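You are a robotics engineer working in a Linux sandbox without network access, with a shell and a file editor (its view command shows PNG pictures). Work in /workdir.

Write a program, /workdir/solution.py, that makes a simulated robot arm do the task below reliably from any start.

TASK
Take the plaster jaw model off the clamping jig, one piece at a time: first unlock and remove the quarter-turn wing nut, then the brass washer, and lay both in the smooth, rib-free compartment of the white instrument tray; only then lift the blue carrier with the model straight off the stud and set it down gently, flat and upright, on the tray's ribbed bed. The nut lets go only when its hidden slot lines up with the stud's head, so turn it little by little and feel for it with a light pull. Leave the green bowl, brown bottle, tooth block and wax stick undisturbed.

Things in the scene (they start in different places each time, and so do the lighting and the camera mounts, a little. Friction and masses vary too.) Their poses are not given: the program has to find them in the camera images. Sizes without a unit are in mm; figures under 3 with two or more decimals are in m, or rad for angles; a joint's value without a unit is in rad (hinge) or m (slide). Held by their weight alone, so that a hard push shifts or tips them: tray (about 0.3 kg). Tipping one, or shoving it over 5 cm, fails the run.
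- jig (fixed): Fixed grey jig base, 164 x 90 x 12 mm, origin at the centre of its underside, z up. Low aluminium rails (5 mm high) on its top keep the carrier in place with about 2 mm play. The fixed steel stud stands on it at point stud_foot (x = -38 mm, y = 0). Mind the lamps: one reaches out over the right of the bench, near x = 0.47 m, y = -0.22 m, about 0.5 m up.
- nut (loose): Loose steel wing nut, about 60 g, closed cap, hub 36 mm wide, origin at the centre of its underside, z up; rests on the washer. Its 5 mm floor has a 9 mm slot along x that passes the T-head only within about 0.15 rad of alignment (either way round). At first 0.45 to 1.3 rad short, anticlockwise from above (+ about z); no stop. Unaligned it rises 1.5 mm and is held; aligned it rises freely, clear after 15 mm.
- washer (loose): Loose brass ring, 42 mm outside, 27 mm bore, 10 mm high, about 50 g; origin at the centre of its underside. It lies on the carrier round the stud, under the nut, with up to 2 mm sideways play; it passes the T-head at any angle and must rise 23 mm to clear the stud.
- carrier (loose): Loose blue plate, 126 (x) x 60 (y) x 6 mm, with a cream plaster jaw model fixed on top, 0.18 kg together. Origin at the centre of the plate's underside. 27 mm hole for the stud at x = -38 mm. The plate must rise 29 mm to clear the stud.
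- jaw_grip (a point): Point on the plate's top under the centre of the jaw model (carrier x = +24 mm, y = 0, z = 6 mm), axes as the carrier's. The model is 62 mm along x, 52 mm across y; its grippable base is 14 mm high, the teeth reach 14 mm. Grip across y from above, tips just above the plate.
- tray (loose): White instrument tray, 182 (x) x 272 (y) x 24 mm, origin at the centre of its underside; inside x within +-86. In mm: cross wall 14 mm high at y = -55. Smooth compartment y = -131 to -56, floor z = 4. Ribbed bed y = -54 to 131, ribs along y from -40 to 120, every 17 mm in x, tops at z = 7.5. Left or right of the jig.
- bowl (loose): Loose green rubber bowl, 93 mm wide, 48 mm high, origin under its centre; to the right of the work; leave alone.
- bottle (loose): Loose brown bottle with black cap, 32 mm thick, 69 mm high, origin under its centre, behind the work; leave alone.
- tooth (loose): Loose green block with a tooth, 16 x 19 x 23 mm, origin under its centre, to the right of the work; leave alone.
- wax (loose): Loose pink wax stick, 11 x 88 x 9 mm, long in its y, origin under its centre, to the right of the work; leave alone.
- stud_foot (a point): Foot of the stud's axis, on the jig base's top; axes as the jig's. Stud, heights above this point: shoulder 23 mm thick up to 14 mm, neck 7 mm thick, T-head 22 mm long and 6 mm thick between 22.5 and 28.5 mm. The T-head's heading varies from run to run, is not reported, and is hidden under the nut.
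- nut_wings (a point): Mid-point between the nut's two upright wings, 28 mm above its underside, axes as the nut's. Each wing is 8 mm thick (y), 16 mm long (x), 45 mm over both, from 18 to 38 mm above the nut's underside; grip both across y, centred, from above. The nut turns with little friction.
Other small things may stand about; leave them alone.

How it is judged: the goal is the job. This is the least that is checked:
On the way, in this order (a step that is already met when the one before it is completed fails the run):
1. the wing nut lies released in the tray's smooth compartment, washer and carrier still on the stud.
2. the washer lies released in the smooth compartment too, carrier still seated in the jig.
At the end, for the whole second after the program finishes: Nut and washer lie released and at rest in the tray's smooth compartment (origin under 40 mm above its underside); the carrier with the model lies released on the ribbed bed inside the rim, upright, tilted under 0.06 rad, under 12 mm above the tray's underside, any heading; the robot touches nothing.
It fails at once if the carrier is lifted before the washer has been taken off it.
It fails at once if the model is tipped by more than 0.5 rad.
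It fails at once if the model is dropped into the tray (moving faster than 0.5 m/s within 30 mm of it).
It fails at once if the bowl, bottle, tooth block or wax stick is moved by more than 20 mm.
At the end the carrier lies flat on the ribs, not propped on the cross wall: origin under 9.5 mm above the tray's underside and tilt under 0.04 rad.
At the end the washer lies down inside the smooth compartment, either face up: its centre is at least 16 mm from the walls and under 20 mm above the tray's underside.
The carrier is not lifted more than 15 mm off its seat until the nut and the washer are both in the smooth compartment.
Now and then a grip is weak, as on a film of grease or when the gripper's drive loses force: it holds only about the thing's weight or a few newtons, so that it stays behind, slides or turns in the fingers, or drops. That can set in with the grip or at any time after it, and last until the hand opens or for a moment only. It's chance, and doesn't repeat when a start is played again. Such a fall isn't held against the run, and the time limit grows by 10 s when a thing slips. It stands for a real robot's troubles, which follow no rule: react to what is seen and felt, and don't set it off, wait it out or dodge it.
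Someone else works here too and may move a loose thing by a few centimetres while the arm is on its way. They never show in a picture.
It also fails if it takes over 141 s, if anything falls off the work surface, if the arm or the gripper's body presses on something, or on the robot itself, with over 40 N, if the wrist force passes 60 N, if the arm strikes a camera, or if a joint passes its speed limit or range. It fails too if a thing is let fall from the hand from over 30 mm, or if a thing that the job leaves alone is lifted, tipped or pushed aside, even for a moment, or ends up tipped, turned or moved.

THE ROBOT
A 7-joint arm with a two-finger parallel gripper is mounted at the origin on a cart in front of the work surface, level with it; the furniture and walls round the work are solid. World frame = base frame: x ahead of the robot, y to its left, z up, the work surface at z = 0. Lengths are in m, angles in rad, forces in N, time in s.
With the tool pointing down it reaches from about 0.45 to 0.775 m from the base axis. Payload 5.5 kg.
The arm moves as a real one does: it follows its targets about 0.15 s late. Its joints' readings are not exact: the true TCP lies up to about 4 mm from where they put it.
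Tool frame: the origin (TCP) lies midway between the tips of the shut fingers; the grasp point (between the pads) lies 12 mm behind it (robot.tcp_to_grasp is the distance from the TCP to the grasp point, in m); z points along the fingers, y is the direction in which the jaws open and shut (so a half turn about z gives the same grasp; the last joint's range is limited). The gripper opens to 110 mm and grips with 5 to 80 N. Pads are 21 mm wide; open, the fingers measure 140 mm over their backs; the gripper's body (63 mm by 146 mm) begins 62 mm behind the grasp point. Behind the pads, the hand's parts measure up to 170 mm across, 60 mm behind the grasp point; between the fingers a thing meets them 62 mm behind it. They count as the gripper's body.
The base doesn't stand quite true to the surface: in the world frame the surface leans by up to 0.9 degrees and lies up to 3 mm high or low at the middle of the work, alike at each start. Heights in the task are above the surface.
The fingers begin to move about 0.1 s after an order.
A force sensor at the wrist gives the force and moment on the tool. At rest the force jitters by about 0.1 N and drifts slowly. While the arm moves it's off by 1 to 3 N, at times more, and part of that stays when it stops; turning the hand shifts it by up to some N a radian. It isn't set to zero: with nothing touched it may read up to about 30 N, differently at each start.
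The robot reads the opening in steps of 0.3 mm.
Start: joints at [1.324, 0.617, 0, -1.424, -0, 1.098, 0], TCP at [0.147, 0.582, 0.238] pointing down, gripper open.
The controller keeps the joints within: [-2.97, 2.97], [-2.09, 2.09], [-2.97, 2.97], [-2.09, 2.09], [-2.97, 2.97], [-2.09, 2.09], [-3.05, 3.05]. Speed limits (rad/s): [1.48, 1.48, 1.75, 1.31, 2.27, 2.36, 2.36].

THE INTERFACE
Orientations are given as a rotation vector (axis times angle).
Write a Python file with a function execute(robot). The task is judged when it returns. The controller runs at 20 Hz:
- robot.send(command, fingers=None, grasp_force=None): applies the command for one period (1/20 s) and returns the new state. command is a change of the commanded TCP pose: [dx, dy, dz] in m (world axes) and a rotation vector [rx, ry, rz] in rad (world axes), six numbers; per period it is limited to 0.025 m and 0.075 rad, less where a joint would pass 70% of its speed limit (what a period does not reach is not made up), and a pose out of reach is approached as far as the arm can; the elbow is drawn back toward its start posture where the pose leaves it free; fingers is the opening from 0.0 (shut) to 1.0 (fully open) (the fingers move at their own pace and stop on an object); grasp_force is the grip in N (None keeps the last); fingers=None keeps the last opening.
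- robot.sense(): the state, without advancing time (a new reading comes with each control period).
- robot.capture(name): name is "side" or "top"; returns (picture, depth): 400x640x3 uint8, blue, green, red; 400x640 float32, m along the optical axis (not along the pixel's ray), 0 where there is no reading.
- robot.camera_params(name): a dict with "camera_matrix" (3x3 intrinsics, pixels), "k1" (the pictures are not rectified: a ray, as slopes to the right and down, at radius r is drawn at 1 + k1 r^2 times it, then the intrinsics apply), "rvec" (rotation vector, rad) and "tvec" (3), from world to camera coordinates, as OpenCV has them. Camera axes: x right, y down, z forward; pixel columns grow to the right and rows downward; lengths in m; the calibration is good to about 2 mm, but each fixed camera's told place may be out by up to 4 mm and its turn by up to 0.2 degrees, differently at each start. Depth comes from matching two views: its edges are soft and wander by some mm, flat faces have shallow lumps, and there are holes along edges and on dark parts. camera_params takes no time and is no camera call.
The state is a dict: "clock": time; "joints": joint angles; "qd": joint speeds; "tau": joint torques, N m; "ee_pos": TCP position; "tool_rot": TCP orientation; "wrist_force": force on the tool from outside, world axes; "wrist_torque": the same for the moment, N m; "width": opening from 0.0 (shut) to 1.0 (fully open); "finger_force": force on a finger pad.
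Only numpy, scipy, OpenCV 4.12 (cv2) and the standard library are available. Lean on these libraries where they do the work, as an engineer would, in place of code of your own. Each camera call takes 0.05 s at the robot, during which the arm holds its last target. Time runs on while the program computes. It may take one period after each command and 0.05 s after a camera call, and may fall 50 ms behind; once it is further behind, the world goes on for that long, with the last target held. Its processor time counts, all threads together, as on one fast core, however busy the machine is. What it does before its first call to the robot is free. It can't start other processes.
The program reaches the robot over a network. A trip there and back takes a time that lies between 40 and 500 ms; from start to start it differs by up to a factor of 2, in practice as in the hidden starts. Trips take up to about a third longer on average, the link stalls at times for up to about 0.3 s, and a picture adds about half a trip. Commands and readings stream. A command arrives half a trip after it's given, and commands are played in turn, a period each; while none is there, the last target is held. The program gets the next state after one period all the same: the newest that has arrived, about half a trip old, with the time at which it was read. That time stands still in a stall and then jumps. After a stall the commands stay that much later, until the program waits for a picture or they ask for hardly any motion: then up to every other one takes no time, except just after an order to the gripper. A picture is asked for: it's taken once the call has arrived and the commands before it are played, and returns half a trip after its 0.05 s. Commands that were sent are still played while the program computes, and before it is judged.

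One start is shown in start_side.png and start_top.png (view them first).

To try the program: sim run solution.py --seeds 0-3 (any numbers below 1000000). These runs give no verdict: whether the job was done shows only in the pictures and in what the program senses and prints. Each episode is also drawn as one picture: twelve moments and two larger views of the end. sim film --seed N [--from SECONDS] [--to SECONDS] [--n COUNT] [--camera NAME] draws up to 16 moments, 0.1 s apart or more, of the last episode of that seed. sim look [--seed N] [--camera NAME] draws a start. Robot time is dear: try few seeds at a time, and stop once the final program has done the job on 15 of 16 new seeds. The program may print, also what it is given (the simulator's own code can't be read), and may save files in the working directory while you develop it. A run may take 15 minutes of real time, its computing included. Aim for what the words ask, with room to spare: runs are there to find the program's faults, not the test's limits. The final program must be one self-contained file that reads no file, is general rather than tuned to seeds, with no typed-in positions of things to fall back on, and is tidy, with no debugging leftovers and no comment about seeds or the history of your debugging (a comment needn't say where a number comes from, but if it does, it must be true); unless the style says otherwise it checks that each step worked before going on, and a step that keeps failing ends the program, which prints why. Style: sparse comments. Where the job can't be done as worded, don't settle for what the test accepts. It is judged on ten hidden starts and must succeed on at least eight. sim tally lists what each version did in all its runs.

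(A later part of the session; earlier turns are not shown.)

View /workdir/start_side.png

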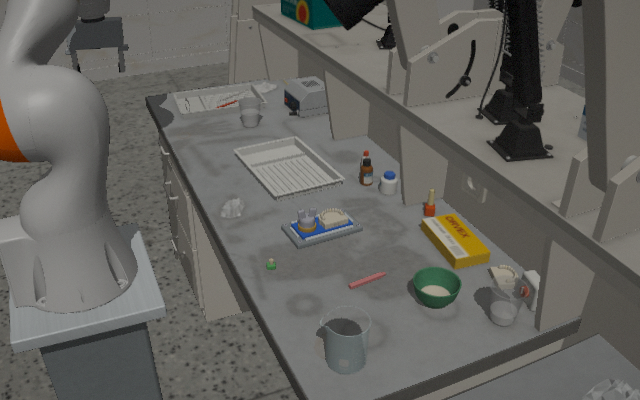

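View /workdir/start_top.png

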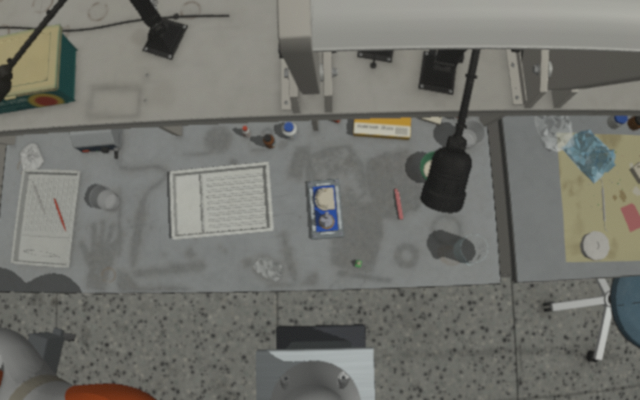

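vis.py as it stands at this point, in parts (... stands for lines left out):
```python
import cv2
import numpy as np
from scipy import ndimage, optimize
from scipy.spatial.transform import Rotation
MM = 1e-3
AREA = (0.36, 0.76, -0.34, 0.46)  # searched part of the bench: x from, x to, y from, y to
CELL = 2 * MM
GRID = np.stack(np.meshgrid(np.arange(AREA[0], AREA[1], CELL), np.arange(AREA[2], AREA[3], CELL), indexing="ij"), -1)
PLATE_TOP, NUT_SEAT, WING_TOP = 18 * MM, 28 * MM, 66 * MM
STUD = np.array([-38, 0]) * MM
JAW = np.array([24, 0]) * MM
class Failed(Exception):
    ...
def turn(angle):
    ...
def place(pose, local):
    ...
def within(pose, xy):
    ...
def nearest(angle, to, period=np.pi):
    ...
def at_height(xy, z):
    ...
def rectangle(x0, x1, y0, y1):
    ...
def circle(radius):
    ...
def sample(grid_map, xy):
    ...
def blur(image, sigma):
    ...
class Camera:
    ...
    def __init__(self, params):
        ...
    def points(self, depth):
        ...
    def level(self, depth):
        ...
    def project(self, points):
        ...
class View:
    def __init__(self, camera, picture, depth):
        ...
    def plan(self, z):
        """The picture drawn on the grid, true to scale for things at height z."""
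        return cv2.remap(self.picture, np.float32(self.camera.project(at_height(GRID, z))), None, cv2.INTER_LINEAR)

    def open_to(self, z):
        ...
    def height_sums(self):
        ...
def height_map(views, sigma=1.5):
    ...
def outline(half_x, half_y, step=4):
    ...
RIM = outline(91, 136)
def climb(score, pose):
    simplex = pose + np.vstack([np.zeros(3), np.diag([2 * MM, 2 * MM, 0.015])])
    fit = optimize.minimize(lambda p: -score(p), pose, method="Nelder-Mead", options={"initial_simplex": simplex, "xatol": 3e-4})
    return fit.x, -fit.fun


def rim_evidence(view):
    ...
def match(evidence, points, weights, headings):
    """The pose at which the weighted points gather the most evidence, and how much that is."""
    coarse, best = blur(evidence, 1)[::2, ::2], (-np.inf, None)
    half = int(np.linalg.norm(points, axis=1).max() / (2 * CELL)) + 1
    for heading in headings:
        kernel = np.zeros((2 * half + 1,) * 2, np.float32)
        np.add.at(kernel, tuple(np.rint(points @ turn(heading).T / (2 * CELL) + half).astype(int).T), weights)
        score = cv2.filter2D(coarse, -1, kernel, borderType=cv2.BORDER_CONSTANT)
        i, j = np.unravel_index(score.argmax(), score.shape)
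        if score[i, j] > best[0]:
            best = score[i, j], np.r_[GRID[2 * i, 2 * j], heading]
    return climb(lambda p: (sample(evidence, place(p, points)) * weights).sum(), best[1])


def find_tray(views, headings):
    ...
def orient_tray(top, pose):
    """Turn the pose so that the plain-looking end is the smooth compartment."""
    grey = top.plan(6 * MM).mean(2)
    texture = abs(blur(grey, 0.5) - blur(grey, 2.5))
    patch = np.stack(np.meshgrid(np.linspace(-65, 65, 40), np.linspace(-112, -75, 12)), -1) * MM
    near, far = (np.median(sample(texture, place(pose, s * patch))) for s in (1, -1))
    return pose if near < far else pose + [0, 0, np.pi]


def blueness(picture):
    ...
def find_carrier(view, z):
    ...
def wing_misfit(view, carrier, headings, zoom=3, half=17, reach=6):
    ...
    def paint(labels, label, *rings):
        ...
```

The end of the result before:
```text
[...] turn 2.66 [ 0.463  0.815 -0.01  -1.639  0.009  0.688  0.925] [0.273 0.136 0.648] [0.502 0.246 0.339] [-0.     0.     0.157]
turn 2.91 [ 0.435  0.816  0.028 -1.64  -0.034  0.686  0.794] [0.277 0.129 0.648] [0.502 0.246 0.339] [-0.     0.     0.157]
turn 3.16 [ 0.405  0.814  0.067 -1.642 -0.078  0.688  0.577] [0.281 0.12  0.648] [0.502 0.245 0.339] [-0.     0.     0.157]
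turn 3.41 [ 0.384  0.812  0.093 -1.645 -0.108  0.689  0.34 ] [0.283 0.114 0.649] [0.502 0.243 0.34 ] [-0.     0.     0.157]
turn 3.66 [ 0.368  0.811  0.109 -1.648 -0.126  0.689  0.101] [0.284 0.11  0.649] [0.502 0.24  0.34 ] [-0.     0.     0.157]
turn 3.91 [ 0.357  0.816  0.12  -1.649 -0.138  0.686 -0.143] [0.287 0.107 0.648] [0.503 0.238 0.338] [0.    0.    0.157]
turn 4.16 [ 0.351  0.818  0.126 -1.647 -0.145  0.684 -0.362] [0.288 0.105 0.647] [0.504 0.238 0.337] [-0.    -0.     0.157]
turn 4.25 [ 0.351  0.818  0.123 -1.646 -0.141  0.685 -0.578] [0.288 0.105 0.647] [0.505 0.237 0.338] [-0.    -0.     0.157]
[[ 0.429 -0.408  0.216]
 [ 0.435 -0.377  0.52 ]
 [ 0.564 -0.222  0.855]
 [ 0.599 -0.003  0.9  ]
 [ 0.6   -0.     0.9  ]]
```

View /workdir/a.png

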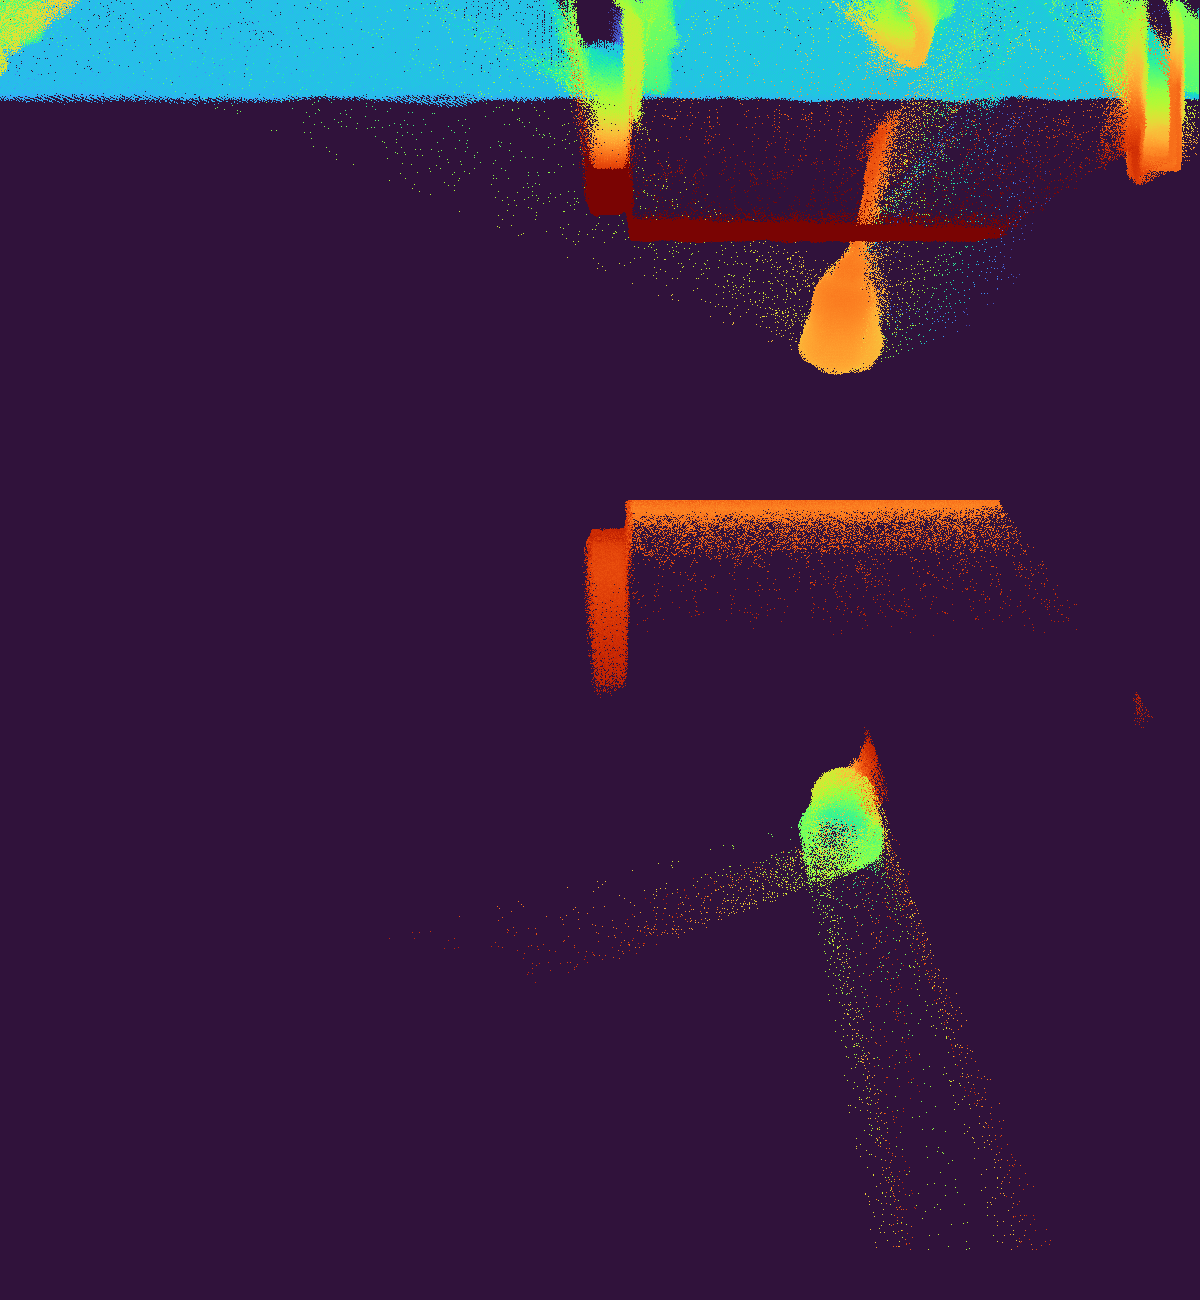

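```bash
cd /workdir; cat > solution.py <<'E'
"""Unclamp the jaw model: wing nut and washer into the tray's smooth compartment, then the carrier onto the ribs.

The cameras give rough poses, touch gives the last millimetres. Positions are in bench coordinates,
whose z is the height above the work surface; a pose is (x, y, heading).
"""
from collections import Counter, deque

import cv2
import numpy as np
from scipy import ndimage, optimize
from scipy.spatial.transform import Rotation

MM = 1e-3
PERIOD = 0.05
STROKE = 110 * MM
GRIP, PINCH = 14.0, 5.0  # N; the grip is light enough to slide before a snag does harm
HOVER = 100 * MM
PARK = (0.42, 0.44, 0.17)  # out of both cameras' way
YAW_RANGE = (0.9, 5.8)  # keeps the last joint off its stops
REACH = ((0.42, -0.14), (0.63, 0.43))  # keeps the wrist off the shelf and the lamp
TRIES = 4

AREA = (0.36, 0.76, -0.34, 0.48)
CELL = 2 * MM
GRID = np.stack(np.meshgrid(np.arange(*AREA[:2], CELL), np.arange(*AREA[2:], CELL), indexing="ij"), -1)

JIG_TOP, PLATE_TOP, NUT_SEAT, WING_TOP = 12 * MM, 18 * MM, 28 * MM, 66 * MM
TRAY_FLOOR, RIB_TOP, RIM_TOP = 4 * MM, 7.5 * MM, 24 * MM
STUD, JAW = np.array([-38, 0]) * MM, np.array([24, 0]) * MM
JAW_HOLD = np.array([20, 0]) * MM  # a little toward the carrier's centre of mass
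COMPARTMENT_Y, BED_Y = -93.5 * MM, 28 * MM


class Failed(Exception):
    """The job can't go on."""


class Retry(Exception):
    """This try went wrong: look again."""


# ---------------------------------------------------------------- geometry

def turn(angle):
    c, s = np.cos(angle), np.sin(angle)
    return np.array([[c, -s], [s, c]])


def place(pose, local):
    return np.asarray(local) @ turn(pose[2]).T + pose[:2]


def within(pose, xy):
    return (np.asarray(xy) - pose[:2]) @ turn(pose[2])


def distance(a, b):
    return np.linalg.norm(np.asarray(a) - b, axis=-1)


def nearest(angle, to, period=np.pi):
    return to + (angle - to + period / 2) % period - period / 2


def at_height(xy, z):
    xy = np.asarray(xy)
    return np.concatenate([xy, np.full(xy.shape[:-1] + (1,), z)], -1)


# These shapes take millimetres and give metres.
def rectangle(x0, x1, y0, y1):
    return np.array([[x0, y0], [x1, y0], [x1, y1], [x0, y1]]) * MM


def lattice(x0, x1, y0, y1, step=2):
    return np.stack(np.meshgrid(np.arange(x0, x1 + 0.1, step), np.arange(y0, y1 + 0.1, step)), -1).reshape(-1, 2) * MM


def outline(half_x, half_y, step):
    u, v = (np.linspace(-h, h, int(2 * h / step)) for h in (half_x, half_y))
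    sides = [np.c_[u, 0 * u + s * half_y] for s in (-1, 1)] + [np.c_[0 * v + s * half_x, v] for s in (-1, 1)]
    return np.vstack(sides) * MM


def circle(radius):
    a = np.linspace(0, 2 * np.pi, 24, endpoint=False)
    return np.c_[np.cos(a), np.sin(a)] * radius * MM


RAILS = (rectangle(-60, 60, 32, 38), rectangle(-60, 60, -38, -32), rectangle(-71, -65, -18, 18), rectangle(65, 71, -18, 18))
MODEL = JAW + np.vstack([circle(1) * [31, 26], rectangle(-26, 26, -26, 0)])


def sample(grid_map, xy):
    return ndimage.map_coordinates(grid_map, np.moveaxis((np.asarray(xy) - GRID[0, 0]) / CELL, -1, 0), order=1)


def stamp(grid_map, corners, value):
    cells = np.int32((corners - GRID[0, 0])[:, ::-1] / CELL * 16)
    cv2.fillConvexPoly(grid_map, cv2.convexHull(cells), float(value), shift=4)


def blur(image, sigma):
    return cv2.GaussianBlur(np.float32(image), (0, 0), sigma)


def grow(grid_map, cells):
    return cv2.dilate(np.float32(grid_map), cv2.getStructuringElement(cv2.MORPH_ELLIPSE, (2 * cells + 1,) * 2))


def peak(grid_map):
    index = np.unravel_index(grid_map.argmax(), grid_map.shape)
    return GRID[index], grid_map[index]


# ---------------------------------------------------------------- vision

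class Camera:
    def __init__(self, params):
        self.K, self.k1 = np.array(params["camera_matrix"]), params["k1"]
        self.R, self.t = Rotation.from_rotvec(params["rvec"]).as_matrix(), np.array(params["tvec"])
        pixels = np.stack(np.meshgrid(np.arange(640.0), np.arange(400.0)), -1).reshape(-1, 1, 2)
        slopes = cv2.undistortPoints(pixels, self.K, np.array([self.k1, 0, 0, 0])).reshape(400, 640, 2)
        self.rays = at_height(slopes, 1.0) @ self.R
        self.origin = -self.R.T @ self.t
        self.plane = np.zeros(3)  # the surface as this camera sees it: z = a x + b y + c
        self.shift = np.zeros(2)

    def points(self, depth):
        p = self.origin + self.rays * np.where(depth > 0, depth, np.nan)[..., None]
        p[..., 2] -= p[..., :2] @ self.plane[:2] + self.plane[2]
        p[..., :2] += self.shift
        return p

    def level(self, depth):
        p = self.points(depth)[::2, ::2].reshape(-1, 3)
        p = p[((p[:, :2] > GRID[0, 0]) & (p[:, :2] < GRID[-1, -1])).all(1) & (abs(p[:, 2]) < 30 * MM)]
        A, keep = at_height(p[:, :2], 1.0), np.ones(len(p), bool)
        for limit in (12, 8, 6, 6, 6):
            self.plane = np.linalg.lstsq(A[keep], p[keep, 2], rcond=None)[0]
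            keep = abs(A @ self.plane - p[:, 2]) < limit * MM

    def project(self, points):
        p = np.array(points, float)
        p[..., :2] -= self.shift
        p[..., 2] += p[..., :2] @ self.plane[:2] + self.plane[2]
        c = p @ self.R.T + self.t
        s = c[..., :2] / c[..., 2:]
        s *= 1 + self.k1 * (s ** 2).sum(-1, keepdims=True)
        return np.float32(s * np.diag(self.K)[:2] + self.K[:2, 2])


class View:
    def __init__(self, camera, picture, depth):
        self.camera, self.picture = camera, picture
        self.points = camera.points(depth)
        p = self.points[abs(self.points[..., 2] - 30 * MM) < 55 * MM]
        edges = [np.r_[axis, axis[-1] + CELL] - CELL / 2 for axis in (GRID[:, 0, 0], GRID[0, :, 1])]
        self.sums = [np.histogram2d(p[:, 0], p[:, 1], edges, weights=w)[0] for w in (p[:, 2], None)]

    def plan(self, z):
        """The picture drawn on the grid, true to scale for things at height z."""
        return np.float32(cv2.remap(self.picture, self.camera.project(at_height(GRID, z)), None, cv2.INTER_LINEAR))

    def unhidden(self, z):
        tall = cv2.morphologyEx(np.uint8(~(self.points[..., 2] < z + 30 * MM)), cv2.MORPH_OPEN, np.ones((3, 3)))
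        return cv2.remap(grow(tall, 3), self.camera.project(at_height(GRID, z)), None, cv2.INTER_NEAREST, borderValue=1) == 0

    def heights(self, sigma=1.5):
        total, count = (blur(m, sigma) for m in self.sums)
        return np.where(count > 0.08, total / np.maximum(count, 0.08), np.nan)


def climb(score, pose):
    simplex = pose + np.vstack([np.zeros(3), np.diag([2 * MM, 2 * MM, 0.015])])
    fit = optimize.minimize(lambda p: -score(p), pose, method="Nelder-Mead", options={"initial_simplex": simplex, "xatol": 3e-4})
    return fit.x, -fit.fun


def match(evidence, points, weights, headings):
    """The pose at which the weighted points gather the most evidence, and how much that is."""
    coarse, best = blur(evidence, 1)[::2, ::2], (-np.inf, None)
    half = int(distance(points, 0).max() / (2 * CELL)) + 1
    for heading in headings:
        kernel = np.zeros((2 * half + 1,) * 2, np.float32)
        np.add.at(kernel, tuple(np.rint(points @ turn(heading).T / (2 * CELL) + half).astype(int).T), weights)
        score = cv2.filter2D(coarse, -1, kernel, borderType=cv2.BORDER_CONSTANT)
        i, j = np.unravel_index(score.argmax(), score.shape)
        if score[i, j] > best[0]:
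            best = score[i, j], np.r_[GRID[2 * i, 2 * j], heading]
    return climb(lambda p: (sample(evidence, place(p, points)) * weights).sum(), best[1])


def find_tray(view, headings):
    """The rim is a narrow ridge, both raised and bright."""
    raised = np.clip(np.nan_to_num(view.heights() - view.heights(6)) / (6 * MM), -1, 1)
    light = np.log(view.plan(RIM_TOP).mean(2) + 10)
    bright = np.clip((blur(light, 0.8) - blur(light, 3)) / 0.08, -1, 1)
    rim = outline(91, 136, 4)
    pose, score = match(np.float32(0.5 * raised + bright) * view.unhidden(RIM_TOP), rim, 1 / len(rim), headings)
    return pose if score > 0.4 else None


def orient_tray(view, pose):
    """Turn the pose so that the plain-looking end is the smooth compartment."""
    grey = view.plan(RIB_TOP).mean(2)
    texture = abs(blur(grey, 0.5) - blur(grey, 2.5))
    this_end, other_end = (np.median(sample(texture, place(pose, s * lattice(-65, 65, -112, -75)))) for s in (1, -1))
    return pose if this_end < other_end else pose + [0, 0, np.pi]


def find_carrier(view, z):
    """Pose of the blue plate, whose top is at height z."""
    b, _, r = cv2.split(view.plan(z))
    blue = (b - r) / (b + r + 20)
    blue = np.clip(blue - np.median(blue) - 0.1, 0, 0.3)
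    points = lattice(-72, 72, -39, 39)
    bare = (abs(points) < [63 * MM, 30 * MM]).all(1) & (distance((points - JAW) / [31, 26], 0) > MM)
    weights = np.where(bare, 1.0, -1.0) * (distance(points, STUD) > 21 * MM)
    pose, score = match(blue, points, weights / (weights > 0).sum(), np.arange(-np.pi, np.pi, 0.1))
    if score < 0.04:
        return None
    inner, outer = outline(61, 28, 2), outline(65, 32, 2)
    return climb(lambda p: sample(blue, place(p, inner)).mean() - sample(blue, place(p, outer)).mean(), pose)[0]


def find_washer(view, z):
    """Centre of the brass ring, whose top is at height z."""
    b, g, r = cv2.split(view.plan(z))
    yellow = (np.minimum(g, r) - b) / (g + b + 20)
    yellow = np.clip(yellow - np.median(yellow), -0.02, 0.25)
    radius = np.hypot(*np.mgrid[-16:17, -16:17]) * CELL
    ring, around = abs(radius - 17.5 * MM) < 3.5 * MM, (radius < 9 * MM) | (abs(radius - 28 * MM) < 3 * MM)
    centre, score = peak(cv2.filter2D(yellow, -1, ring / ring.sum() - around / around.sum()) * (GRID[..., 0] < 0.68))
    return centre if score > 0.05 else None


def wing_misfit(view, seat, headings, zoom=2, half=17, slack=6):
    """For each heading, how badly a flat-shaded drawing of the nut on the jig explains the picture."""
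    camera, stud = view.camera, place(seat, STUD)
    middle = np.rint(camera.project(np.r_[stud, 42 * MM]))
    patch = cv2.getRectSubPix(view.picture, (2 * (half + slack) + 1,) * 2, tuple(map(float, middle)))
    patch = np.log(cv2.resize(np.float32(patch), None, fx=zoom, fy=zoom) + 10)
    patch -= patch.mean((0, 1))

    def paint(labels, label, shape, *levels):
        pixels = camera.project(np.vstack([at_height(shape, z * MM) for z in levels]))
        pixels = (pixels - middle + half + 0.5) * zoom - 0.5
        cv2.fillConvexPoly(labels, cv2.convexHull(np.int32(pixels * 16)), label, shift=4)

    base = np.zeros(((2 * half + 1) * zoom,) * 2, np.uint8)
    paint(base, 1, place(seat, rectangle(-82, 82, -45, 45)), 12)
    for rail in RAILS:
        paint(base, 2, place(seat, rail), 12, 17)
    paint(base, 3, place(seat, rectangle(-63, 63, -30, 30)), 18)
    paint(base, 4, place(seat, MODEL), 18, 34)
    paint(base, 5, stud + circle(21), 18, 28)
    paint(base, 6, stud + circle(18), 28, 46)
    paint(base, 7, stud + circle(18), 46)
    squares = cv2.matchTemplate((patch ** 2).sum(2), np.ones(base.shape, np.float32), cv2.TM_CCORR)
    channels, misfit = cv2.split(patch), []
    for heading in headings:
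        labels = base.copy()
        wings = [place(np.r_[stud, heading + a], rectangle(6.5, 22.5, -4, 4)) for a in (0, np.pi)]
        for wing in sorted(wings, key=lambda w: -distance(w.mean(0), camera.origin[:2])):
            paint(labels, 8, wing, 46, 65)
            paint(labels, 9, wing, 65)
        masks = [np.float32(labels == label) for label in np.unique(labels)]
        explained = sum(cv2.matchTemplate(c, m, cv2.TM_CCORR) ** 2 / m.sum() for m in masks for c in channels)
        misfit.append((squares - explained).min())
    return np.log(misfit)


class Scene:
    """Where things were last seen."""

    def __init__(self, robot):
        self.robot = robot
        self.cameras = {name: Camera(robot.camera_params(name)) for name in ("top", "side")}
        shots = {name: robot.capture(name) for name in self.cameras}
        for name, camera in self.cameras.items():
            camera.level(shots[name][1])
        top, side = (View(self.cameras[name], *shots[name]) for name in ("top", "side"))
        self.seat = find_carrier(top, PLATE_TOP)
        tray = find_tray(top, np.arange(-np.pi / 2, np.pi / 2, 0.04))
        if self.seat is None or tray is None:
            raise Failed("the carrier and the tray are not both in sight")
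        self.tray = orient_tray(top, tray)
        from_side = find_tray(side, self.tray[2:])
        if from_side is not None and distance(from_side[:2], self.tray[:2]) < 25 * MM:
            side.camera.shift = self.tray[:2] - from_side[:2]
        self.top = top
        self.stud = place(self.seat, STUD)
        self.nut, self.washer, self.carrier = self.stud, self.stud, self.seat
        self.carrier_z = JIG_TOP
        self.model_reading = self.read_model(self.seat)
        self.wings = self.find_wings(top, side)
        self.clutter = np.zeros(GRID.shape[:2], np.float32)
        heights = np.nan_to_num(top.heights(2))
        self.clutter = np.float32(heights * ((heights > 9 * MM) & (grow(self.relief(), 8) == 0)))

    def view(self, name):
        return View(self.cameras[name], *self.robot.capture(name))

    def find_wings(self, *views):
        headings = np.arange(32) * np.pi / 32
        return headings[sum(wing_misfit(view, self.seat, headings) for view in views).argmin()]

    def read_model(self, carrier):
        return np.median(sample(np.nan_to_num(self.top.heights()), place(carrier, JAW + lattice(-16, 16, -14, 14))))

    def relief(self, *pieces):
        """Height map of the clutter, the tray, the jig and the named pieces."""
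        heights = self.clutter.copy()
        stamp(heights, place(self.tray, rectangle(-96, 96, -141, 141)), RIM_TOP)
        stamp(heights, place(self.tray, rectangle(-85, 85, -130, 130)), 14 * MM)
        stamp(heights, place(self.tray, rectangle(-85, 85, -130, -58)), TRAY_FLOOR)
        stamp(heights, place(self.tray, rectangle(-85, 85, -52, 130)), RIB_TOP)
        stamp(heights, place(self.seat, rectangle(-82, 82, -45, 45)), JIG_TOP)
        for rail in RAILS:
            stamp(heights, place(self.seat, rail), 17 * MM)
        if "carrier" in pieces:
            stamp(heights, place(self.carrier, rectangle(-63, 63, -30, 30)), self.carrier_z + 6 * MM)
            stamp(heights, place(self.carrier, MODEL), self.carrier_z + 27 * MM)
        for name, radius, height in (("washer", 21, 10 * MM), ("nut", 23, 38 * MM)):
            if name in pieces:
                centre = getattr(self, name)
                stamp(heights, centre + circle(radius), sample(heights, [centre])[0] + height)
        if "stud" in pieces:
            stamp(heights, self.stud + circle(12), 41 * MM)
        return heights

    def track_tray(self, view):
        """Update the tray's pose; what lay in it is taken to have moved with it."""
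        tray = find_tray(view, self.tray[2] + np.arange(-0.48, 0.5, 0.04))
        if tray is None:
            return False
        for name in ("nut", "washer"):
            local = within(self.tray, getattr(self, name))
            if (abs(local) < [86 * MM, 131 * MM]).all():
                setattr(self, name, place(tray, local))
        self.tray = tray
        return True

    def look(self):
        self.top = self.view("top")
        if not self.track_tray(self.top):
            raise Retry("the tray is not in sight")

    def locate(self, name):
        """Find a piece in the last look."""
        found = getattr(self, "locate_" + name)()
        if found is None:
            raise Retry(f"the {name} is not in sight")
        setattr(self, name, found)

    def locate_nut(self):
        b, g, r = cv2.split(blur(self.top.plan(25 * MM), 2))
        grey = np.ptp([b, g, r], axis=0) < 0.3 * g
        excess = np.nan_to_num(self.top.heights()) - grow(self.relief("carrier", "washer"), 1)
        excess = np.clip(excess, 0, 25 * MM) * grey * (grow(self.clutter, 5) == 0) * (GRID[..., 0] < 0.66)
        centre, score = peak(blur(excess, 5))
        if score < 6 * MM:
            return None
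        for _ in range(3):
            weights = np.clip(excess - 4 * MM, 0, 10 * MM) * (distance(GRID, centre) < 28 * MM)
            centre = np.tensordot(weights, GRID, 2) / weights.sum()
        return centre

    def locate_washer(self):
        rough = find_washer(self.top, 16 * MM)
        return None if rough is None else find_washer(self.top, sample(self.relief("carrier"), [rough])[0] + 8 * MM)

    def locate_carrier(self):
        rough = find_carrier(self.top, PLATE_TOP)
        if rough is None:
            return None
        self.carrier_z = JIG_TOP + self.read_model(rough) - self.model_reading
        return find_carrier(self.top, self.carrier_z + 6 * MM)

    def is_home(self, name):
        if name == "carrier":
            x, y = within(self.tray, place(self.carrier, rectangle(-63, 63, -30, 30))).T / MM
            return abs(x).max() < 84 and y.min() > -50 and y.max() < 128 and self.carrier_z < RIB_TOP + 8 * MM
        x, y = within(self.tray, getattr(self, name)) - [0, COMPARTMENT_Y]
        inside = abs(x) < 69 * MM and abs(y) < 20 * MM
        return inside and (name == "nut" or distance(self.washer, self.nut) > 33 * MM)


# ---------------------------------------------------------------- motion

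class Arm:
    """Drives the hand, pointing straight at the surface, by fingertip position and yaw."""

    def __init__(self, robot, plane):
        self.robot = robot
        self.lean = Rotation.align_vectors([[-plane[0], -plane[1], 1]], [[0, 0, 1]])[0]
        self.origin = np.array([0, 0, plane[2]])
        self.state = robot.sense()
        self.recent = deque([self.state], maxlen=3)
        self.sent = self.state["ee_pos"], Rotation.from_rotvec(self.state["tool_rot"])
        self.goal, self.yaw = self.position, nearest(self.heading, np.pi, 2 * np.pi)
        self.held = None  # the opening at which a piece was gripped

    @property
    def position(self):
        return self.lean.apply(self.state["ee_pos"] - self.origin, inverse=True)

    @property
    def heading(self):
        x, y, _ = Rotation.from_rotvec(self.state["tool_rot"]).apply([1, 0, 0])
        return np.arctan2(y, x)

    @property
    def width(self):
        return self.state["width"] * STROKE

    @property
    def force(self):
        return np.mean([state["wrist_force"] for state in self.recent], 0)

    def calibrate(self, error):
        """Shift the coordinates after a thing was felt this far from where it was seen."""
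        self.origin = self.origin + self.lean.apply(error)
        self.goal = self.goal - error

    def yaw_for(self, heading):
        yaw = nearest(heading, self.yaw)
        return yaw + np.pi * (yaw < YAW_RANGE[0]) - np.pi * (yaw > YAW_RANGE[1])

    def step(self, **gripper):
        position = self.lean.apply(self.goal) + self.origin
        rotation = self.lean * Rotation.from_euler("xz", [np.pi, self.yaw])
        command = np.r_[position - self.sent[0], (rotation * self.sent[1].inv()).as_rotvec()]
        self.sent = position, rotation
        self.state = self.robot.send(command, **gripper)
        if self.state["clock"] > self.recent[-1]["clock"]:
            self.recent.append(self.state)
        if self.held is not None and self.width < self.held - 5 * MM:
            self.held = None
            raise Retry("it slipped out of the fingers")

    def wait(self, seconds, until=lambda: False):
        for _ in range(round(seconds / PERIOD)):
            self.step()
            if until():
                return True
        return False

    def move(self, xy=None, z=None, yaw=None, speed=0.3):
        start, start_yaw = self.goal, self.yaw
        way = np.r_[start[:2] if xy is None else xy, start[2] if z is None else z] - start
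        spin = 0 if yaw is None else yaw - start_yaw
        length = np.linalg.norm(way)
        duration = max(1.5 * length / speed, np.sqrt(6 * length / 0.9), 1.5 * abs(spin) / 1.2, np.sqrt(6 * abs(spin) / 6))
        for u in np.linspace(0, 1, int(duration / PERIOD) + 2)[1:]:
            u = u * u * (3 - 2 * u)
            self.goal, self.yaw = start + u * way, start_yaw + u * spin
            self.step()

    def settle(self):
        def arrived():
            return distance(self.position, self.goal) < 0.25 * MM and abs(nearest(self.heading - self.yaw, 0)) < 0.008

        if not self.wait(1.3, arrived) and distance(self.position, self.goal) > 3 * MM and not self.wait(1, arrived):
            self.sent = self.state["ee_pos"], Rotation.from_rotvec(self.state["tool_rot"])
            self.goal = self.position
            raise Retry("the arm did not reach its goal")

    def feel(self, z, lead, limit=4.0):
        """Move toward height z; give the height at which a force opposed that, or None.

        The arm is stiff and its readings are late, so the target never leads the reading by more than `lead`.
        """
        self.settle()
        sign, rest = np.sign(z - self.goal[2]), self.state["wrist_force"][2]
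        for _ in range(500):
            here = self.position[2]
            if sign * (rest - self.state["wrist_force"][2]) > limit:
                self.goal = np.r_[self.goal[:2], here - sign * 0.1 * MM]
                self.step()
                return here
            if sign * (z - here) < 0.3 * MM:
                return None
            advance = min(sign * (z - self.goal[2]), sign * (here - self.goal[2]) + lead, lead / 3)
            self.goal = self.goal + [0, 0, sign * max(advance, 0)]
            self.step()
        raise Retry("the arm is stuck")

    def open(self, width, confirm=True):
        self.held = None
        self.step(fingers=min(width / STROKE, 1.0))
        if not confirm:
            self.wait(0.2)
        elif not self.wait(2, lambda: abs(self.width - width) < 2 * MM):
            raise Retry("the fingers did not open")

    def close(self, force):
        """Close the fingers and give the opening at which they stop."""
        def stopped():
            steady = np.ptp([state["width"] for state in self.recent]) * STROKE < 0.5 * MM
            return steady and (self.state["finger_force"] > 0.5 * force or self.width < 2 * MM)

        self.step(fingers=0.0, grasp_force=force)
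        self.wait(1.2, lambda: self.state["finger_force"] < 1 and self.width > 2 * MM)
        self.wait(2, stopped)
        return self.width

    def grip(self, narrowest, widest):
        width = self.close(GRIP)
        if not narrowest * MM < width < widest * MM:
            raise Retry(f"the fingers closed to {width / MM:.0f} mm")
        self.held = width

    def descend(self, z, doubt=2.5 * MM):
        """Bring the open fingers down to height z, or to just above what stops them."""
        self.move(z=z + doubt, speed=0.15)
        touched = self.feel(z, 1.1 * MM)
        if touched is not None:
            self.move(z=touched + 1.5 * MM)
            self.settle()


# ---------------------------------------------------------------- the job

class Job:
    def __init__(self, robot):
        self.scene = Scene(robot)
        # The base is known to stand near the surface's level, so the cameras' word on its height counts half.
        plane = np.mean([camera.plane for camera in self.scene.cameras.values()], 0)
        plane[2] -= plane @ [0.55, 0.1, 1] / 2
        self.arm = Arm(robot, plane)
        self.calibrated = False
        self.trials = None  # yaws at which the nut is still to be pulled

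    def run(self):
        tries, touched = Counter(), []
        self.arm.move(PARK[:2], PARK[2], speed=0.4)
        name = "nut"
        while name:
            tries[name] += 1
            if tries[name] > TRIES:
                raise Failed(f"the {name} was not put away in {TRIES} tries")
            if name not in touched:
                touched.append(name)
            try:
                self.deliver(name, getattr(self, "fetch_" + name)(tries[name] == 1))
                self.arm.move(*self.next_stand(name))
                if self.first_astray(touched):
                    raise Retry("not everything lies where it belongs")
            except Retry as trouble:
                print(f"{self.arm.state['clock']:.0f} s, {name}: {trouble}")
                name = self.recover(touched)
                if name:
                    continue
            name = next((n for n in ("washer", "carrier") if n not in touched), None)

    def next_stand(self, done):
        seat = self.scene.seat
        return place(seat, STUD if done == "nut" else JAW_HOLD), HOVER, self.arm.yaw_for(seat[2]) if done != "carrier" else None

    def first_astray(self, names):
        self.scene.look()
        for name in reversed(names):
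            self.scene.locate(name)
        return next((name for name in names if not self.scene.is_home(name)), None)

    def recover(self, names):
        """Let go, stand back and look; give the first piece that is still to be put away."""
        arm = self.arm
        for _ in range(3):
            try:
                arm.open(max(arm.width + 12 * MM, 60 * MM) if arm.goal[2] < 75 * MM else arm.width, confirm=False)
                arm.move(z=max(arm.goal[2], HOVER), speed=0.15)
                arm.move(PARK[:2], PARK[2], speed=0.4)
                arm.wait(0.2)
                return self.first_astray(names)
            except Retry as trouble:
                reason = trouble
        raise Failed(reason)

    def approach(self, xy, yaw, opening):
        if (xy < REACH[0]).any() or (xy > REACH[1]).any():
            raise Failed("a piece lies where the arm can't safely reach")
        self.arm.step(fingers=opening / STROKE)
        self.arm.move(xy, HOVER, yaw, speed=0.35)

    def span(self, yaw, size):
        """Centre the coordinates on the nut along the line of the jaws.

        One finger pushes it lightly to the end of its play, from each side in turn; the play cancels.
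        """
        arm, stud = self.arm, self.scene.stud
        line, edges = turn(yaw)[:, 1], []
        for side in (1, -1):
            arm.move(stud + side * 12 * MM * line, yaw=yaw)
            arm.wait(0.1)
            width = arm.close(PINCH)
            if width < size - 6 * MM:
                raise Retry("the fingers missed the wings")
            edges.append((arm.position[:2] - stud) @ line - side * width / 2)
            arm.open(size + 48 * MM, confirm=False)
        arm.calibrate(np.r_[np.mean(edges) * line, 0])
        arm.move(stud)

    def feel_out_nut(self, yaw):
        arm, stud = self.arm, self.scene.stud
        self.approach(stud, yaw + np.pi / 2, 6 * MM)
        arm.move(z=WING_TOP + 8 * MM)
        top = arm.feel(WING_TOP - 10 * MM, 1.1 * MM, 3.0)
        if top is None:
            raise Retry("the wings were not felt")
        arm.calibrate(np.array([0, 0, top + 0.2 * MM - WING_TOP]))
        arm.move(z=WING_TOP + 4 * MM)
        arm.wait(0.1)
        arm.open(93 * MM, confirm=False)
        arm.move(z=WING_TOP - 14 * MM)
        self.span(yaw + np.pi / 2, 45 * MM)
        arm.wait(0.1)
        arm.close(PINCH)
        arm.open(65 * MM, confirm=False)
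        arm.move(yaw=yaw)
        self.span(yaw, 8 * MM)
        self.calibrated = True

    def fetch_nut(self, first):
        """Each fetch ends with the piece held clear, and gives the fingertips' height above its underside."""
        arm, scene = self.arm, self.scene
        if distance(scene.nut, scene.stud) > 12 * MM:
            return self.fetch_loose("nut", 22, 38 * MM, (15, 52))
        if not first:
            scene.wings = scene.find_wings(scene.top, scene.view("side"))
        yaw = nearest(scene.wings, self.trials[0] if self.trials else np.pi - 0.6)
        if not self.calibrated:
            self.feel_out_nut(yaw)
        else:
            self.approach(scene.stud, yaw, 60 * MM)
        if not self.trials:
            sweep = yaw + np.arange(0.3, 1.7, 0.12)
            self.trials = list(sweep) + list(sweep[::-1] - 0.06)
        hold = 21 * MM
        arm.move(z=NUT_SEAT + hold)
        arm.wait(0.15)
        arm.grip(5, 48)
        if arm.held < 12 * MM:
            self.unlock(NUT_SEAT + hold)
        elif self.calibrated and arm.feel(NUT_SEAT + hold + 17 * MM, 2 * MM) is not None:
            raise Retry("the wings lie askew in the fingers")
        arm.move(z=60 * MM + hold, speed=0.1)
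        return hold

    def unlock(self, seated):
        arm = self.arm
        slack = seated + 0.6 * MM
        while self.trials:
            arm.move(z=slack)
            arm.move(yaw=self.trials[0])
            caught = arm.feel(slack + 3.5 * MM, 2 * MM)
            if caught is None:
                arm.move(yaw=arm.yaw + 0.4 * (self.trials[min(1, len(self.trials) - 1)] - arm.yaw))
                caught = arm.feel(seated + 17 * MM, 3 * MM, 7.0)
                if caught is None:
                    return
                arm.feel(slack, 1.5 * MM, 7.0)
                caught = arm.goal[2] + 1.5 * MM
            self.trials.pop(0)
            slack = max(caught - 1.5 * MM, seated + 0.3 * MM)
            if slack > seated + 5 * MM:
                arm.move(z=slack)
                arm.open(30 * MM)
                arm.move(z=seated)
                arm.wait(0.15)
                arm.grip(5, 12)
                slack = seated + 0.6 * MM
        self.calibrated = False
        raise Retry("the slot was not found")

    def lift_off_stud(self, rise):
        """Lift straight up; if the piece catches on the stud's head, ease it sideways."""
        arm = self.arm
        centre, top = arm.goal[:2], arm.goal[2] + rise
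        for dx, dy in ((0, 0), (1.5, 0), (-1.5, 0), (0, 1.5), (0, -1.5)):
            arm.move(centre + turn(self.scene.seat[2]) @ [dx, dy] * MM)
            caught = arm.feel(top, 4 * MM, 7.0)
            if caught is None:
                return
            arm.move(z=max(caught - 3 * MM, top - rise))
        arm.move(centre)
        arm.feel(top - rise, 1.5 * MM)
        raise Retry("it catches on the stud")

    def fetch_washer(self, first):
        arm, scene = self.arm, self.scene
        if distance(scene.washer, scene.stud) > 12 * MM:
            return self.fetch_loose("washer", 21, 10 * MM, (8, 47))
        self.approach(scene.stud, arm.yaw_for(scene.seat[2]), (58 if first else 70) * MM)
        arm.descend(PLATE_TOP + 1.5 * MM)
        hold = arm.goal[2] - PLATE_TOP
        arm.grip(37, 46)
        self.lift_off_stud(24 * MM)
        arm.move(z=53 * MM + hold, speed=0.1)
        return hold

    def fetch_carrier(self, first):
        arm, scene = self.arm, self.scene
        on_stud = distance(place(scene.carrier, STUD), scene.stud) < 10 * MM
        self.approach(place(scene.carrier, JAW_HOLD), arm.yaw_for(scene.carrier[2]), 72 * MM)
        if first:
            arm.descend(PLATE_TOP + 1.2 * MM)
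        else:
            ground = max(scene.carrier_z + 6 * MM, self.finger_floor(arm.goal[:2], arm.yaw, 26, 36, scene.relief("nut", "washer")))
            arm.descend(ground - 5 * MM, 13 * MM)
        hold = 7.2 * MM
        arm.grip(46, 58)
        if on_stud:
            self.lift_off_stud(max(JIG_TOP + 30 * MM + hold - arm.goal[2], 2 * MM))
        arm.move(z=62 * MM + hold, speed=0.1)
        return hold

    @staticmethod
    def finger_floor(centre, yaw, inner, outer, relief):
        """The highest thing under fingers that close from `outer` to `inner` mm each side of the centre."""
        footprint = lattice(-13, 13, inner, outer + 18)
        return sample(relief, place(np.r_[centre, yaw], np.vstack([footprint, -footprint]))).max()

    def fetch_loose(self, name, radius, height, widths):
        """Pick up a nut or washer that has fallen, however it lies."""
        arm, scene = self.arm, self.scene
        centre = getattr(scene, name)
        relief = scene.relief(*{"nut", "washer", "carrier", "stud"} - {name})
        ground = np.median(sample(relief, centre + circle(12)))
        options = []
        for yaw in map(arm.yaw_for, np.arange(16) * np.pi / 16):
            for gap in (6, 12):
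                floor = max(ground, self.finger_floor(centre, yaw, radius - 4, radius + gap, relief))
                options.append((floor + MM * (0.3 * abs(yaw - arm.yaw) - 0.2 * gap), floor, yaw, gap))
        _, floor, yaw, gap = min(options)
        self.approach(centre, yaw, 2 * (radius + gap) * MM)
        arm.descend(floor + 1.5 * MM, 7 * MM)
        hold = arm.goal[2] - ground
        arm.grip(*widths)
        arm.move(z=55 * MM + hold, speed=0.1)
        return hold

    def spot(self, name):
        """Where the fingertips go for a piece, their yaw, and the height of what it is set on."""
        arm, scene = self.arm, self.scene
        tray = scene.tray
        away = np.sign(np.cos(tray[2]))  # along the tray's x, away from the robot
        if name == "carrier":
            yaw = arm.yaw_for(tray[2])
            return place(tray, [0, BED_Y]) + turn(yaw + self.carrier_twist) @ JAW_HOLD, yaw, RIB_TOP
        slim = arm.held < 12 * MM
        other = scene.washer if name == "nut" else scene.nut
        choices = np.array([-52, -40, 20, 32, 42] if slim else [18, 28, -28, 38, -38]) * MM * away
        spots = place(tray, np.c_[choices, np.full(5, COMPARTMENT_Y)])
        room = np.minimum(distance(spots, other), 68 * MM) - (spots[:, 0] > REACH[1][0])
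        return spots[room.argmax()], arm.yaw if slim else arm.yaw_for(tray[2] + np.pi / 2), TRAY_FLOOR

    def deliver(self, name, hold):
        arm, scene = self.arm, self.scene
        self.carrier_twist = scene.carrier[2] - arm.yaw
        for _ in range(4):
            xy, yaw, ground = self.spot(name)
            arm.move(xy, yaw=yaw, speed=0.25)
            seen = scene.track_tray(scene.view("side")) or scene.track_tray(scene.view("top"))
            if seen and distance(self.spot(name)[0], xy) < 6 * MM:
                break
        xy, yaw, ground = self.spot(name)
        arm.move(xy, ground + hold + 4.5 * MM, yaw, speed=0.08)
        arm.feel(ground + hold - 8 * MM, 0.8 * MM)
        arm.open(arm.width + 12 * MM)
        arm.move(z=75 * MM, speed=0.2)


def execute(robot):
    try:
        Job(robot).run()
    except Failed as reason:
        print("Stopped:", reason)
    else:
        print("Done: nut, washer and carrier lie in the tray.")
E
cat > dev_tail.py <<'E'


import pickle, time, traceback, os
_execute=execute
class Spy:
    def __init__(s,r): s.r=r;s.log=[];s.pics=[];s.ev=[];s.tag=''
    def __getattr__(s,n): return getattr(s.r,n)
    def send(s,c,**k):
        st=s.r.send(c,**k);s.log.append((s.tag,np.array(c),k,st));return st
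    def capture(s,n):
        p=s.r.capture(n);s.pics.append((n,s.r.sense()['clock'],s.tag,p));return p
SPY=None
def trace(cls,name,show=lambda self,a,r:r):
    f=getattr(cls,name)
    def g(self,*a,**k):
        old=SPY.tag;SPY.tag=name;t0=SPY.r.sense()['clock'];n0=len(SPY.log)
        try:r=f(self,*a,**k)
        finally:SPY.tag=old
        F=np.array([l[3]['wrist_force'] for l in SPY.log[max(n0-1,0):]] or [[0,0,0]])
        SPY.ev.append('%6.1f %4.1fs %s %s dF%s'%(t0,SPY.r.sense()['clock']-t0,name,show(self,a,r),np.abs(F-F[0]).max(0).round(0)));return r
    setattr(cls,name,g)
mm=lambda x:None if x is None else np.round(np.array(x)*1e3,1)
trace(Arm,'feel',lambda s,a,r:(mm(a[0]),'->',mm(r),round(s.yaw,2)))
trace(Arm,'close',lambda s,a,r:mm(r));trace(Arm,'calibrate',lambda s,a,r:mm(a[0]))
trace(Scene,'track_tray',lambda s,a,r:(r,mm(s.tray)))
trace(Scene,'locate',lambda s,a,r:(a[0],mm(getattr(s,a[0])),mm(within(s.tray,getattr(s,a[0])[:2])),mm(s.carrier_z)))
for n in('deliver','fetch_nut','fetch_washer','fetch_carrier','recover'):trace(Job,n,lambda s,a,r:a)
#HOOK
def execute(robot):
    global SPY
    np.set_printoptions(suppress=True,legacy='1.25')
    SPY=Spy(robot);key='%d'%abs(robot.camera_params('top')['tvec'][0]*1e6)
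    print('key',key)
    try:_execute(SPY)
    except Exception: traceback.print_exc()
    finally:
        pickle.dump(dict(log=SPY.log,pics=SPY.pics,cam={n:robot.camera_params(n) for n in('top','side')}),open('data/r_%s.pkl'%key,'wb'))
        open('data/r_%s.txt'%key,'w').write('\n'.join(SPY.ev)+'\n')
E
cat solution.py dev_tail.py > dev.py; sim run dev.py --seeds 0-1; tail -n 100 data/r_*.txt
```

```text
seed 0: ran (93.87 s, 2.08 s of it while the program computed)
  peaks (forces smoothed over 0.04 s; joint_speed as a share of its limit): {'wrist_N': 19.51, 'joint_speed': 0.51}
  printed:
    key 27167
    Done: nut, washer and carrier lie in the tray.
seed 1: ran (76.08 s, 2.03 s of it while the program computed)
  peaks (forces smoothed over 0.04 s; joint_speed as a share of its limit): {'wrist_N': 20.53, 'joint_speed': 0.53}
  printed:
    key 34553
    Done: nut, washer and carrier lie in the tray.
seed 0 drawn, picture: /workdir/pics/film_12_0.png
seed 1 drawn, picture: /workdir/pics/film_12_1.png
2 run
==> data/r_27167.txt <==
   6.5  2.6s feel (56.0, '->', 71.4, 4.22) dF[ 2.  2. 11.]
   9.1  0.0s calibrate [0.  0.  5.6] dF[0. 0. 0.]
  10.4  0.7s close 53.0 dF[10.  5.  8.]
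  12.0  0.8s close 47.0 dF[ 8.  7. 10.]
  13.1  0.0s calibrate [-1.1  0.6  0. ] dF[0. 0. 0.]
  13.5  0.8s close 42.7 dF[2. 1. 1.]
  16.9  0.9s close 17.1 dF[5. 9. 8.]
  18.5  0.8s close 28.7 dF[6. 8. 7.]
  19.6  0.0s calibrate [-1.3 -2.5  0. ] dF[0. 0. 0.]
  20.2  0.8s close 7.8 dF[1. 1. 3.]
  21.7  1.5s feel (53.1, '->', 51.1, 2.95) dF[1. 1. 7.]
  23.6  2.2s feel (53.1, '->', 52.1, 3.07) dF[1. 1. 8.]
  26.3  2.4s feel (54.1, '->', None, 3.19) dF[ 2.  4. 12.]
  28.9  3.7s feel (66.0, '->', None, 3.24) dF[1. 4. 2.]
   3.8 29.2s fetch_nut (True,) dF[11. 10. 19.]
  36.1  0.1s track_tray (True, array([ 568.5,  269.8, 3192.9])) dF[0. 0. 0.]
  37.2  6.1s feel (17.0, '->', 22.4, 3.24) dF[1. 1. 6.]
  33.0 11.6s deliver ('nut', 0.021) dF[ 3.  3. 12.]
  47.3  0.1s track_tray (True, array([ 568.3,  269.2, 3183. ])) dF[0. 0. 0.]
  47.4  0.0s locate ('nut', array([512.9, 361.6]), array([ 51.5, -94.7]), 12.0) dF[0. 0. 0.]
  48.2  2.4s feel (19.5, '->', None, 2.84) dF[1. 1. 2.]
  50.6  0.7s close 40.8 dF[0. 1. 0.]
  51.4  3.9s feel (43.5, '->', None, 2.84) dF[0. 0. 1.]
  47.4  8.3s fetch_washer (True,) dF[1. 1. 1.]
  58.7  0.1s track_tray (True, array([ 569.9,  269.5, 3196.7])) dF[0. 0. 0.]
  59.7  6.1s feel (-2.5, '->', 3.3, 1.63) dF[1. 1. 5.]
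  55.6 11.5s deliver ('washer', 0.0015000000000000013) dF[ 3.  2. 12.]
  69.9  0.1s track_tray (True, array([ 568.2,  269.2, 3182.6])) dF[0. 0. 0.]
  69.9  0.0s locate ('washer', array([582., 362.]), array([-17.6, -92.2]), 12.0) dF[0. 0. 0.]
  69.9  0.0s locate ('nut', array([514. , 359.9]), array([ 50.4, -92.8]), 12.0) dF[0. 0. 0.]
  70.8  2.4s feel (19.2, '->', None, 2.84) dF[1. 1. 2.]
  73.2  0.8s close 51.1 dF[0. 0. 0.]
  74.0  5.2s feel (49.2, '->', None, 2.84) dF[0. 0. 3.]
  69.9  9.7s fetch_carrier (True,) dF[1. 1. 3.]
  82.1  0.1s track_tray (True, array([ 568.6,  272.8, 3202.2])) dF[0. 0. 0.]
  83.1  5.4s feel (6.7, '->', 13.2, 3.2) dF[2. 1. 6.]
  79.6 10.1s deliver ('carrier', 0.007200000000000001) dF[ 6.  2. 21.]
  92.0  0.1s track_tray (True, array([ 568.2,  269.2, 3184.5])) dF[0. 0. 0.]
  92.1  0.0s locate ('carrier', array([571. , 244.6,  68.3]), array([-1.7, 24.7]), 6.6) dF[0. 0. 0.]
  92.1  0.0s locate ('washer', array([582., 362.]), array([-17.8, -92.2]), 6.6) dF[0. 0. 0.]
  92.1  0.0s locate ('nut', array([513. , 360.1]), array([ 51.2, -93.2]), 6.6) dF[0. 0. 0.]

==> data/r_34553.txt <==
   5.4  3.0s feel (56.0, '->', 69.8, 4.22) dF[1. 2. 4.]
   8.4  0.0s calibrate [0. 0. 4.] dF[0. 0. 0.]
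   9.7  0.7s close 43.3 dF[1. 1. 2.]
  11.2  0.7s close 69.2 dF[8. 7. 9.]
  12.2  0.0s calibrate [ 6.1 -3.3  0. ] dF[0. 0. 0.]
  12.7  0.6s close 43.3 dF[3. 1. 0.]
  15.9  0.8s close 19.6 dF[ 6. 11. 11.]
  17.5  0.7s close 25.5 dF[ 5.  8. 12.]
  18.5  0.0s calibrate [-0.6 -1.1  0. ] dF[0. 0. 0.]
  19.1  0.8s close 7.8 dF[1. 1. 1.]
  20.5  1.7s feel (53.1, '->', None, 2.95) dF[1. 1. 1.]
  22.4  2.9s feel (66.0, '->', None, 3.0) dF[0. 0. 0.]
   3.6 22.0s fetch_nut (True,) dF[ 8. 11. 17.]
  27.3  0.1s track_tray (True, array([ 548. ,  -22.5, 3122.7])) dF[0. 0. 0.]
  28.4  4.7s feel (17.0, '->', 23.4, 3.0) dF[2. 2. 8.]
  25.6  8.6s deliver ('nut', 0.021) dF[ 3.  3. 18.]
  35.8  0.1s track_tray (True, array([ 547.4,  -21.3, 3123.6])) dF[0. 0. 0.]
  35.9  0.0s locate ('nut', array([497.5,  73.9]), array([ 51.6, -94.3]), 12.0) dF[0. 0. 0.]
  36.8  2.0s feel (19.5, '->', None, 3.41) dF[1. 0. 2.]
  38.7  0.6s close 41.8 dF[0. 2. 0.]
  39.4  3.9s feel (43.5, '->', None, 3.41) dF[1. 0. 1.]
  35.9  7.7s fetch_washer (True,) dF[1. 2. 2.]
  45.8  0.0s track_tray (True, array([ 548. ,  -23.3, 3123.9])) dF[0. 0. 0.]
  46.7  4.9s feel (-2.5, '->', 3.8, 4.69) dF[1. 1. 7.]
  43.6  9.3s deliver ('washer', 0.0015000000000000013) dF[ 4.  1. 19.]
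  55.0  0.1s track_tray (True, array([ 547.4,  -21.3, 3123.9])) dF[0. 0. 0.]
  55.1  0.0s locate ('washer', array([566.,  72.]), array([-17. , -93.6]), 12.0) dF[0. 0. 0.]
  55.1  0.0s locate ('nut', array([496.2,  74. ]), array([ 52.9, -94.4]), 12.0) dF[0. 0. 0.]
  56.0  1.9s feel (19.2, '->', None, 3.41) dF[1. 1. 1.]
  57.9  0.6s close 51.1 dF[0. 1. 0.]
  58.5  4.6s feel (49.2, '->', None, 3.41) dF[1. 1. 2.]
  55.1  8.4s fetch_carrier (True,) dF[1. 1. 2.]
  65.9  0.1s track_tray (True, array([ 546.2,  -22. , 3129.4])) dF[0. 0. 0.]
  66.9  4.1s feel (6.7, '->', 13.8, 3.13) dF[ 3.  1. 10.]
  63.5  8.6s deliver ('carrier', 0.007200000000000001) dF[ 7.  2. 23.]
  74.3  0.1s track_tray (True, array([ 547.4,  -21.3, 3123.5])) dF[0. 0. 0.]
  74.4  0.2s locate ('carrier', array([546.9, -47.1, -18.7]), array([ 0.1, 25.8]), 5.0) dF[0. 0. 0.]
  74.6  0.0s locate ('washer', array([566.,  72.]), array([-16.9, -93.6]), 5.0) dF[0. 0. 0.]
  74.6  0.0s locate ('nut', array([501. ,  75.1]), array([ 48.2, -95.6]), 5.0) dF[0. 0. 0.]
```

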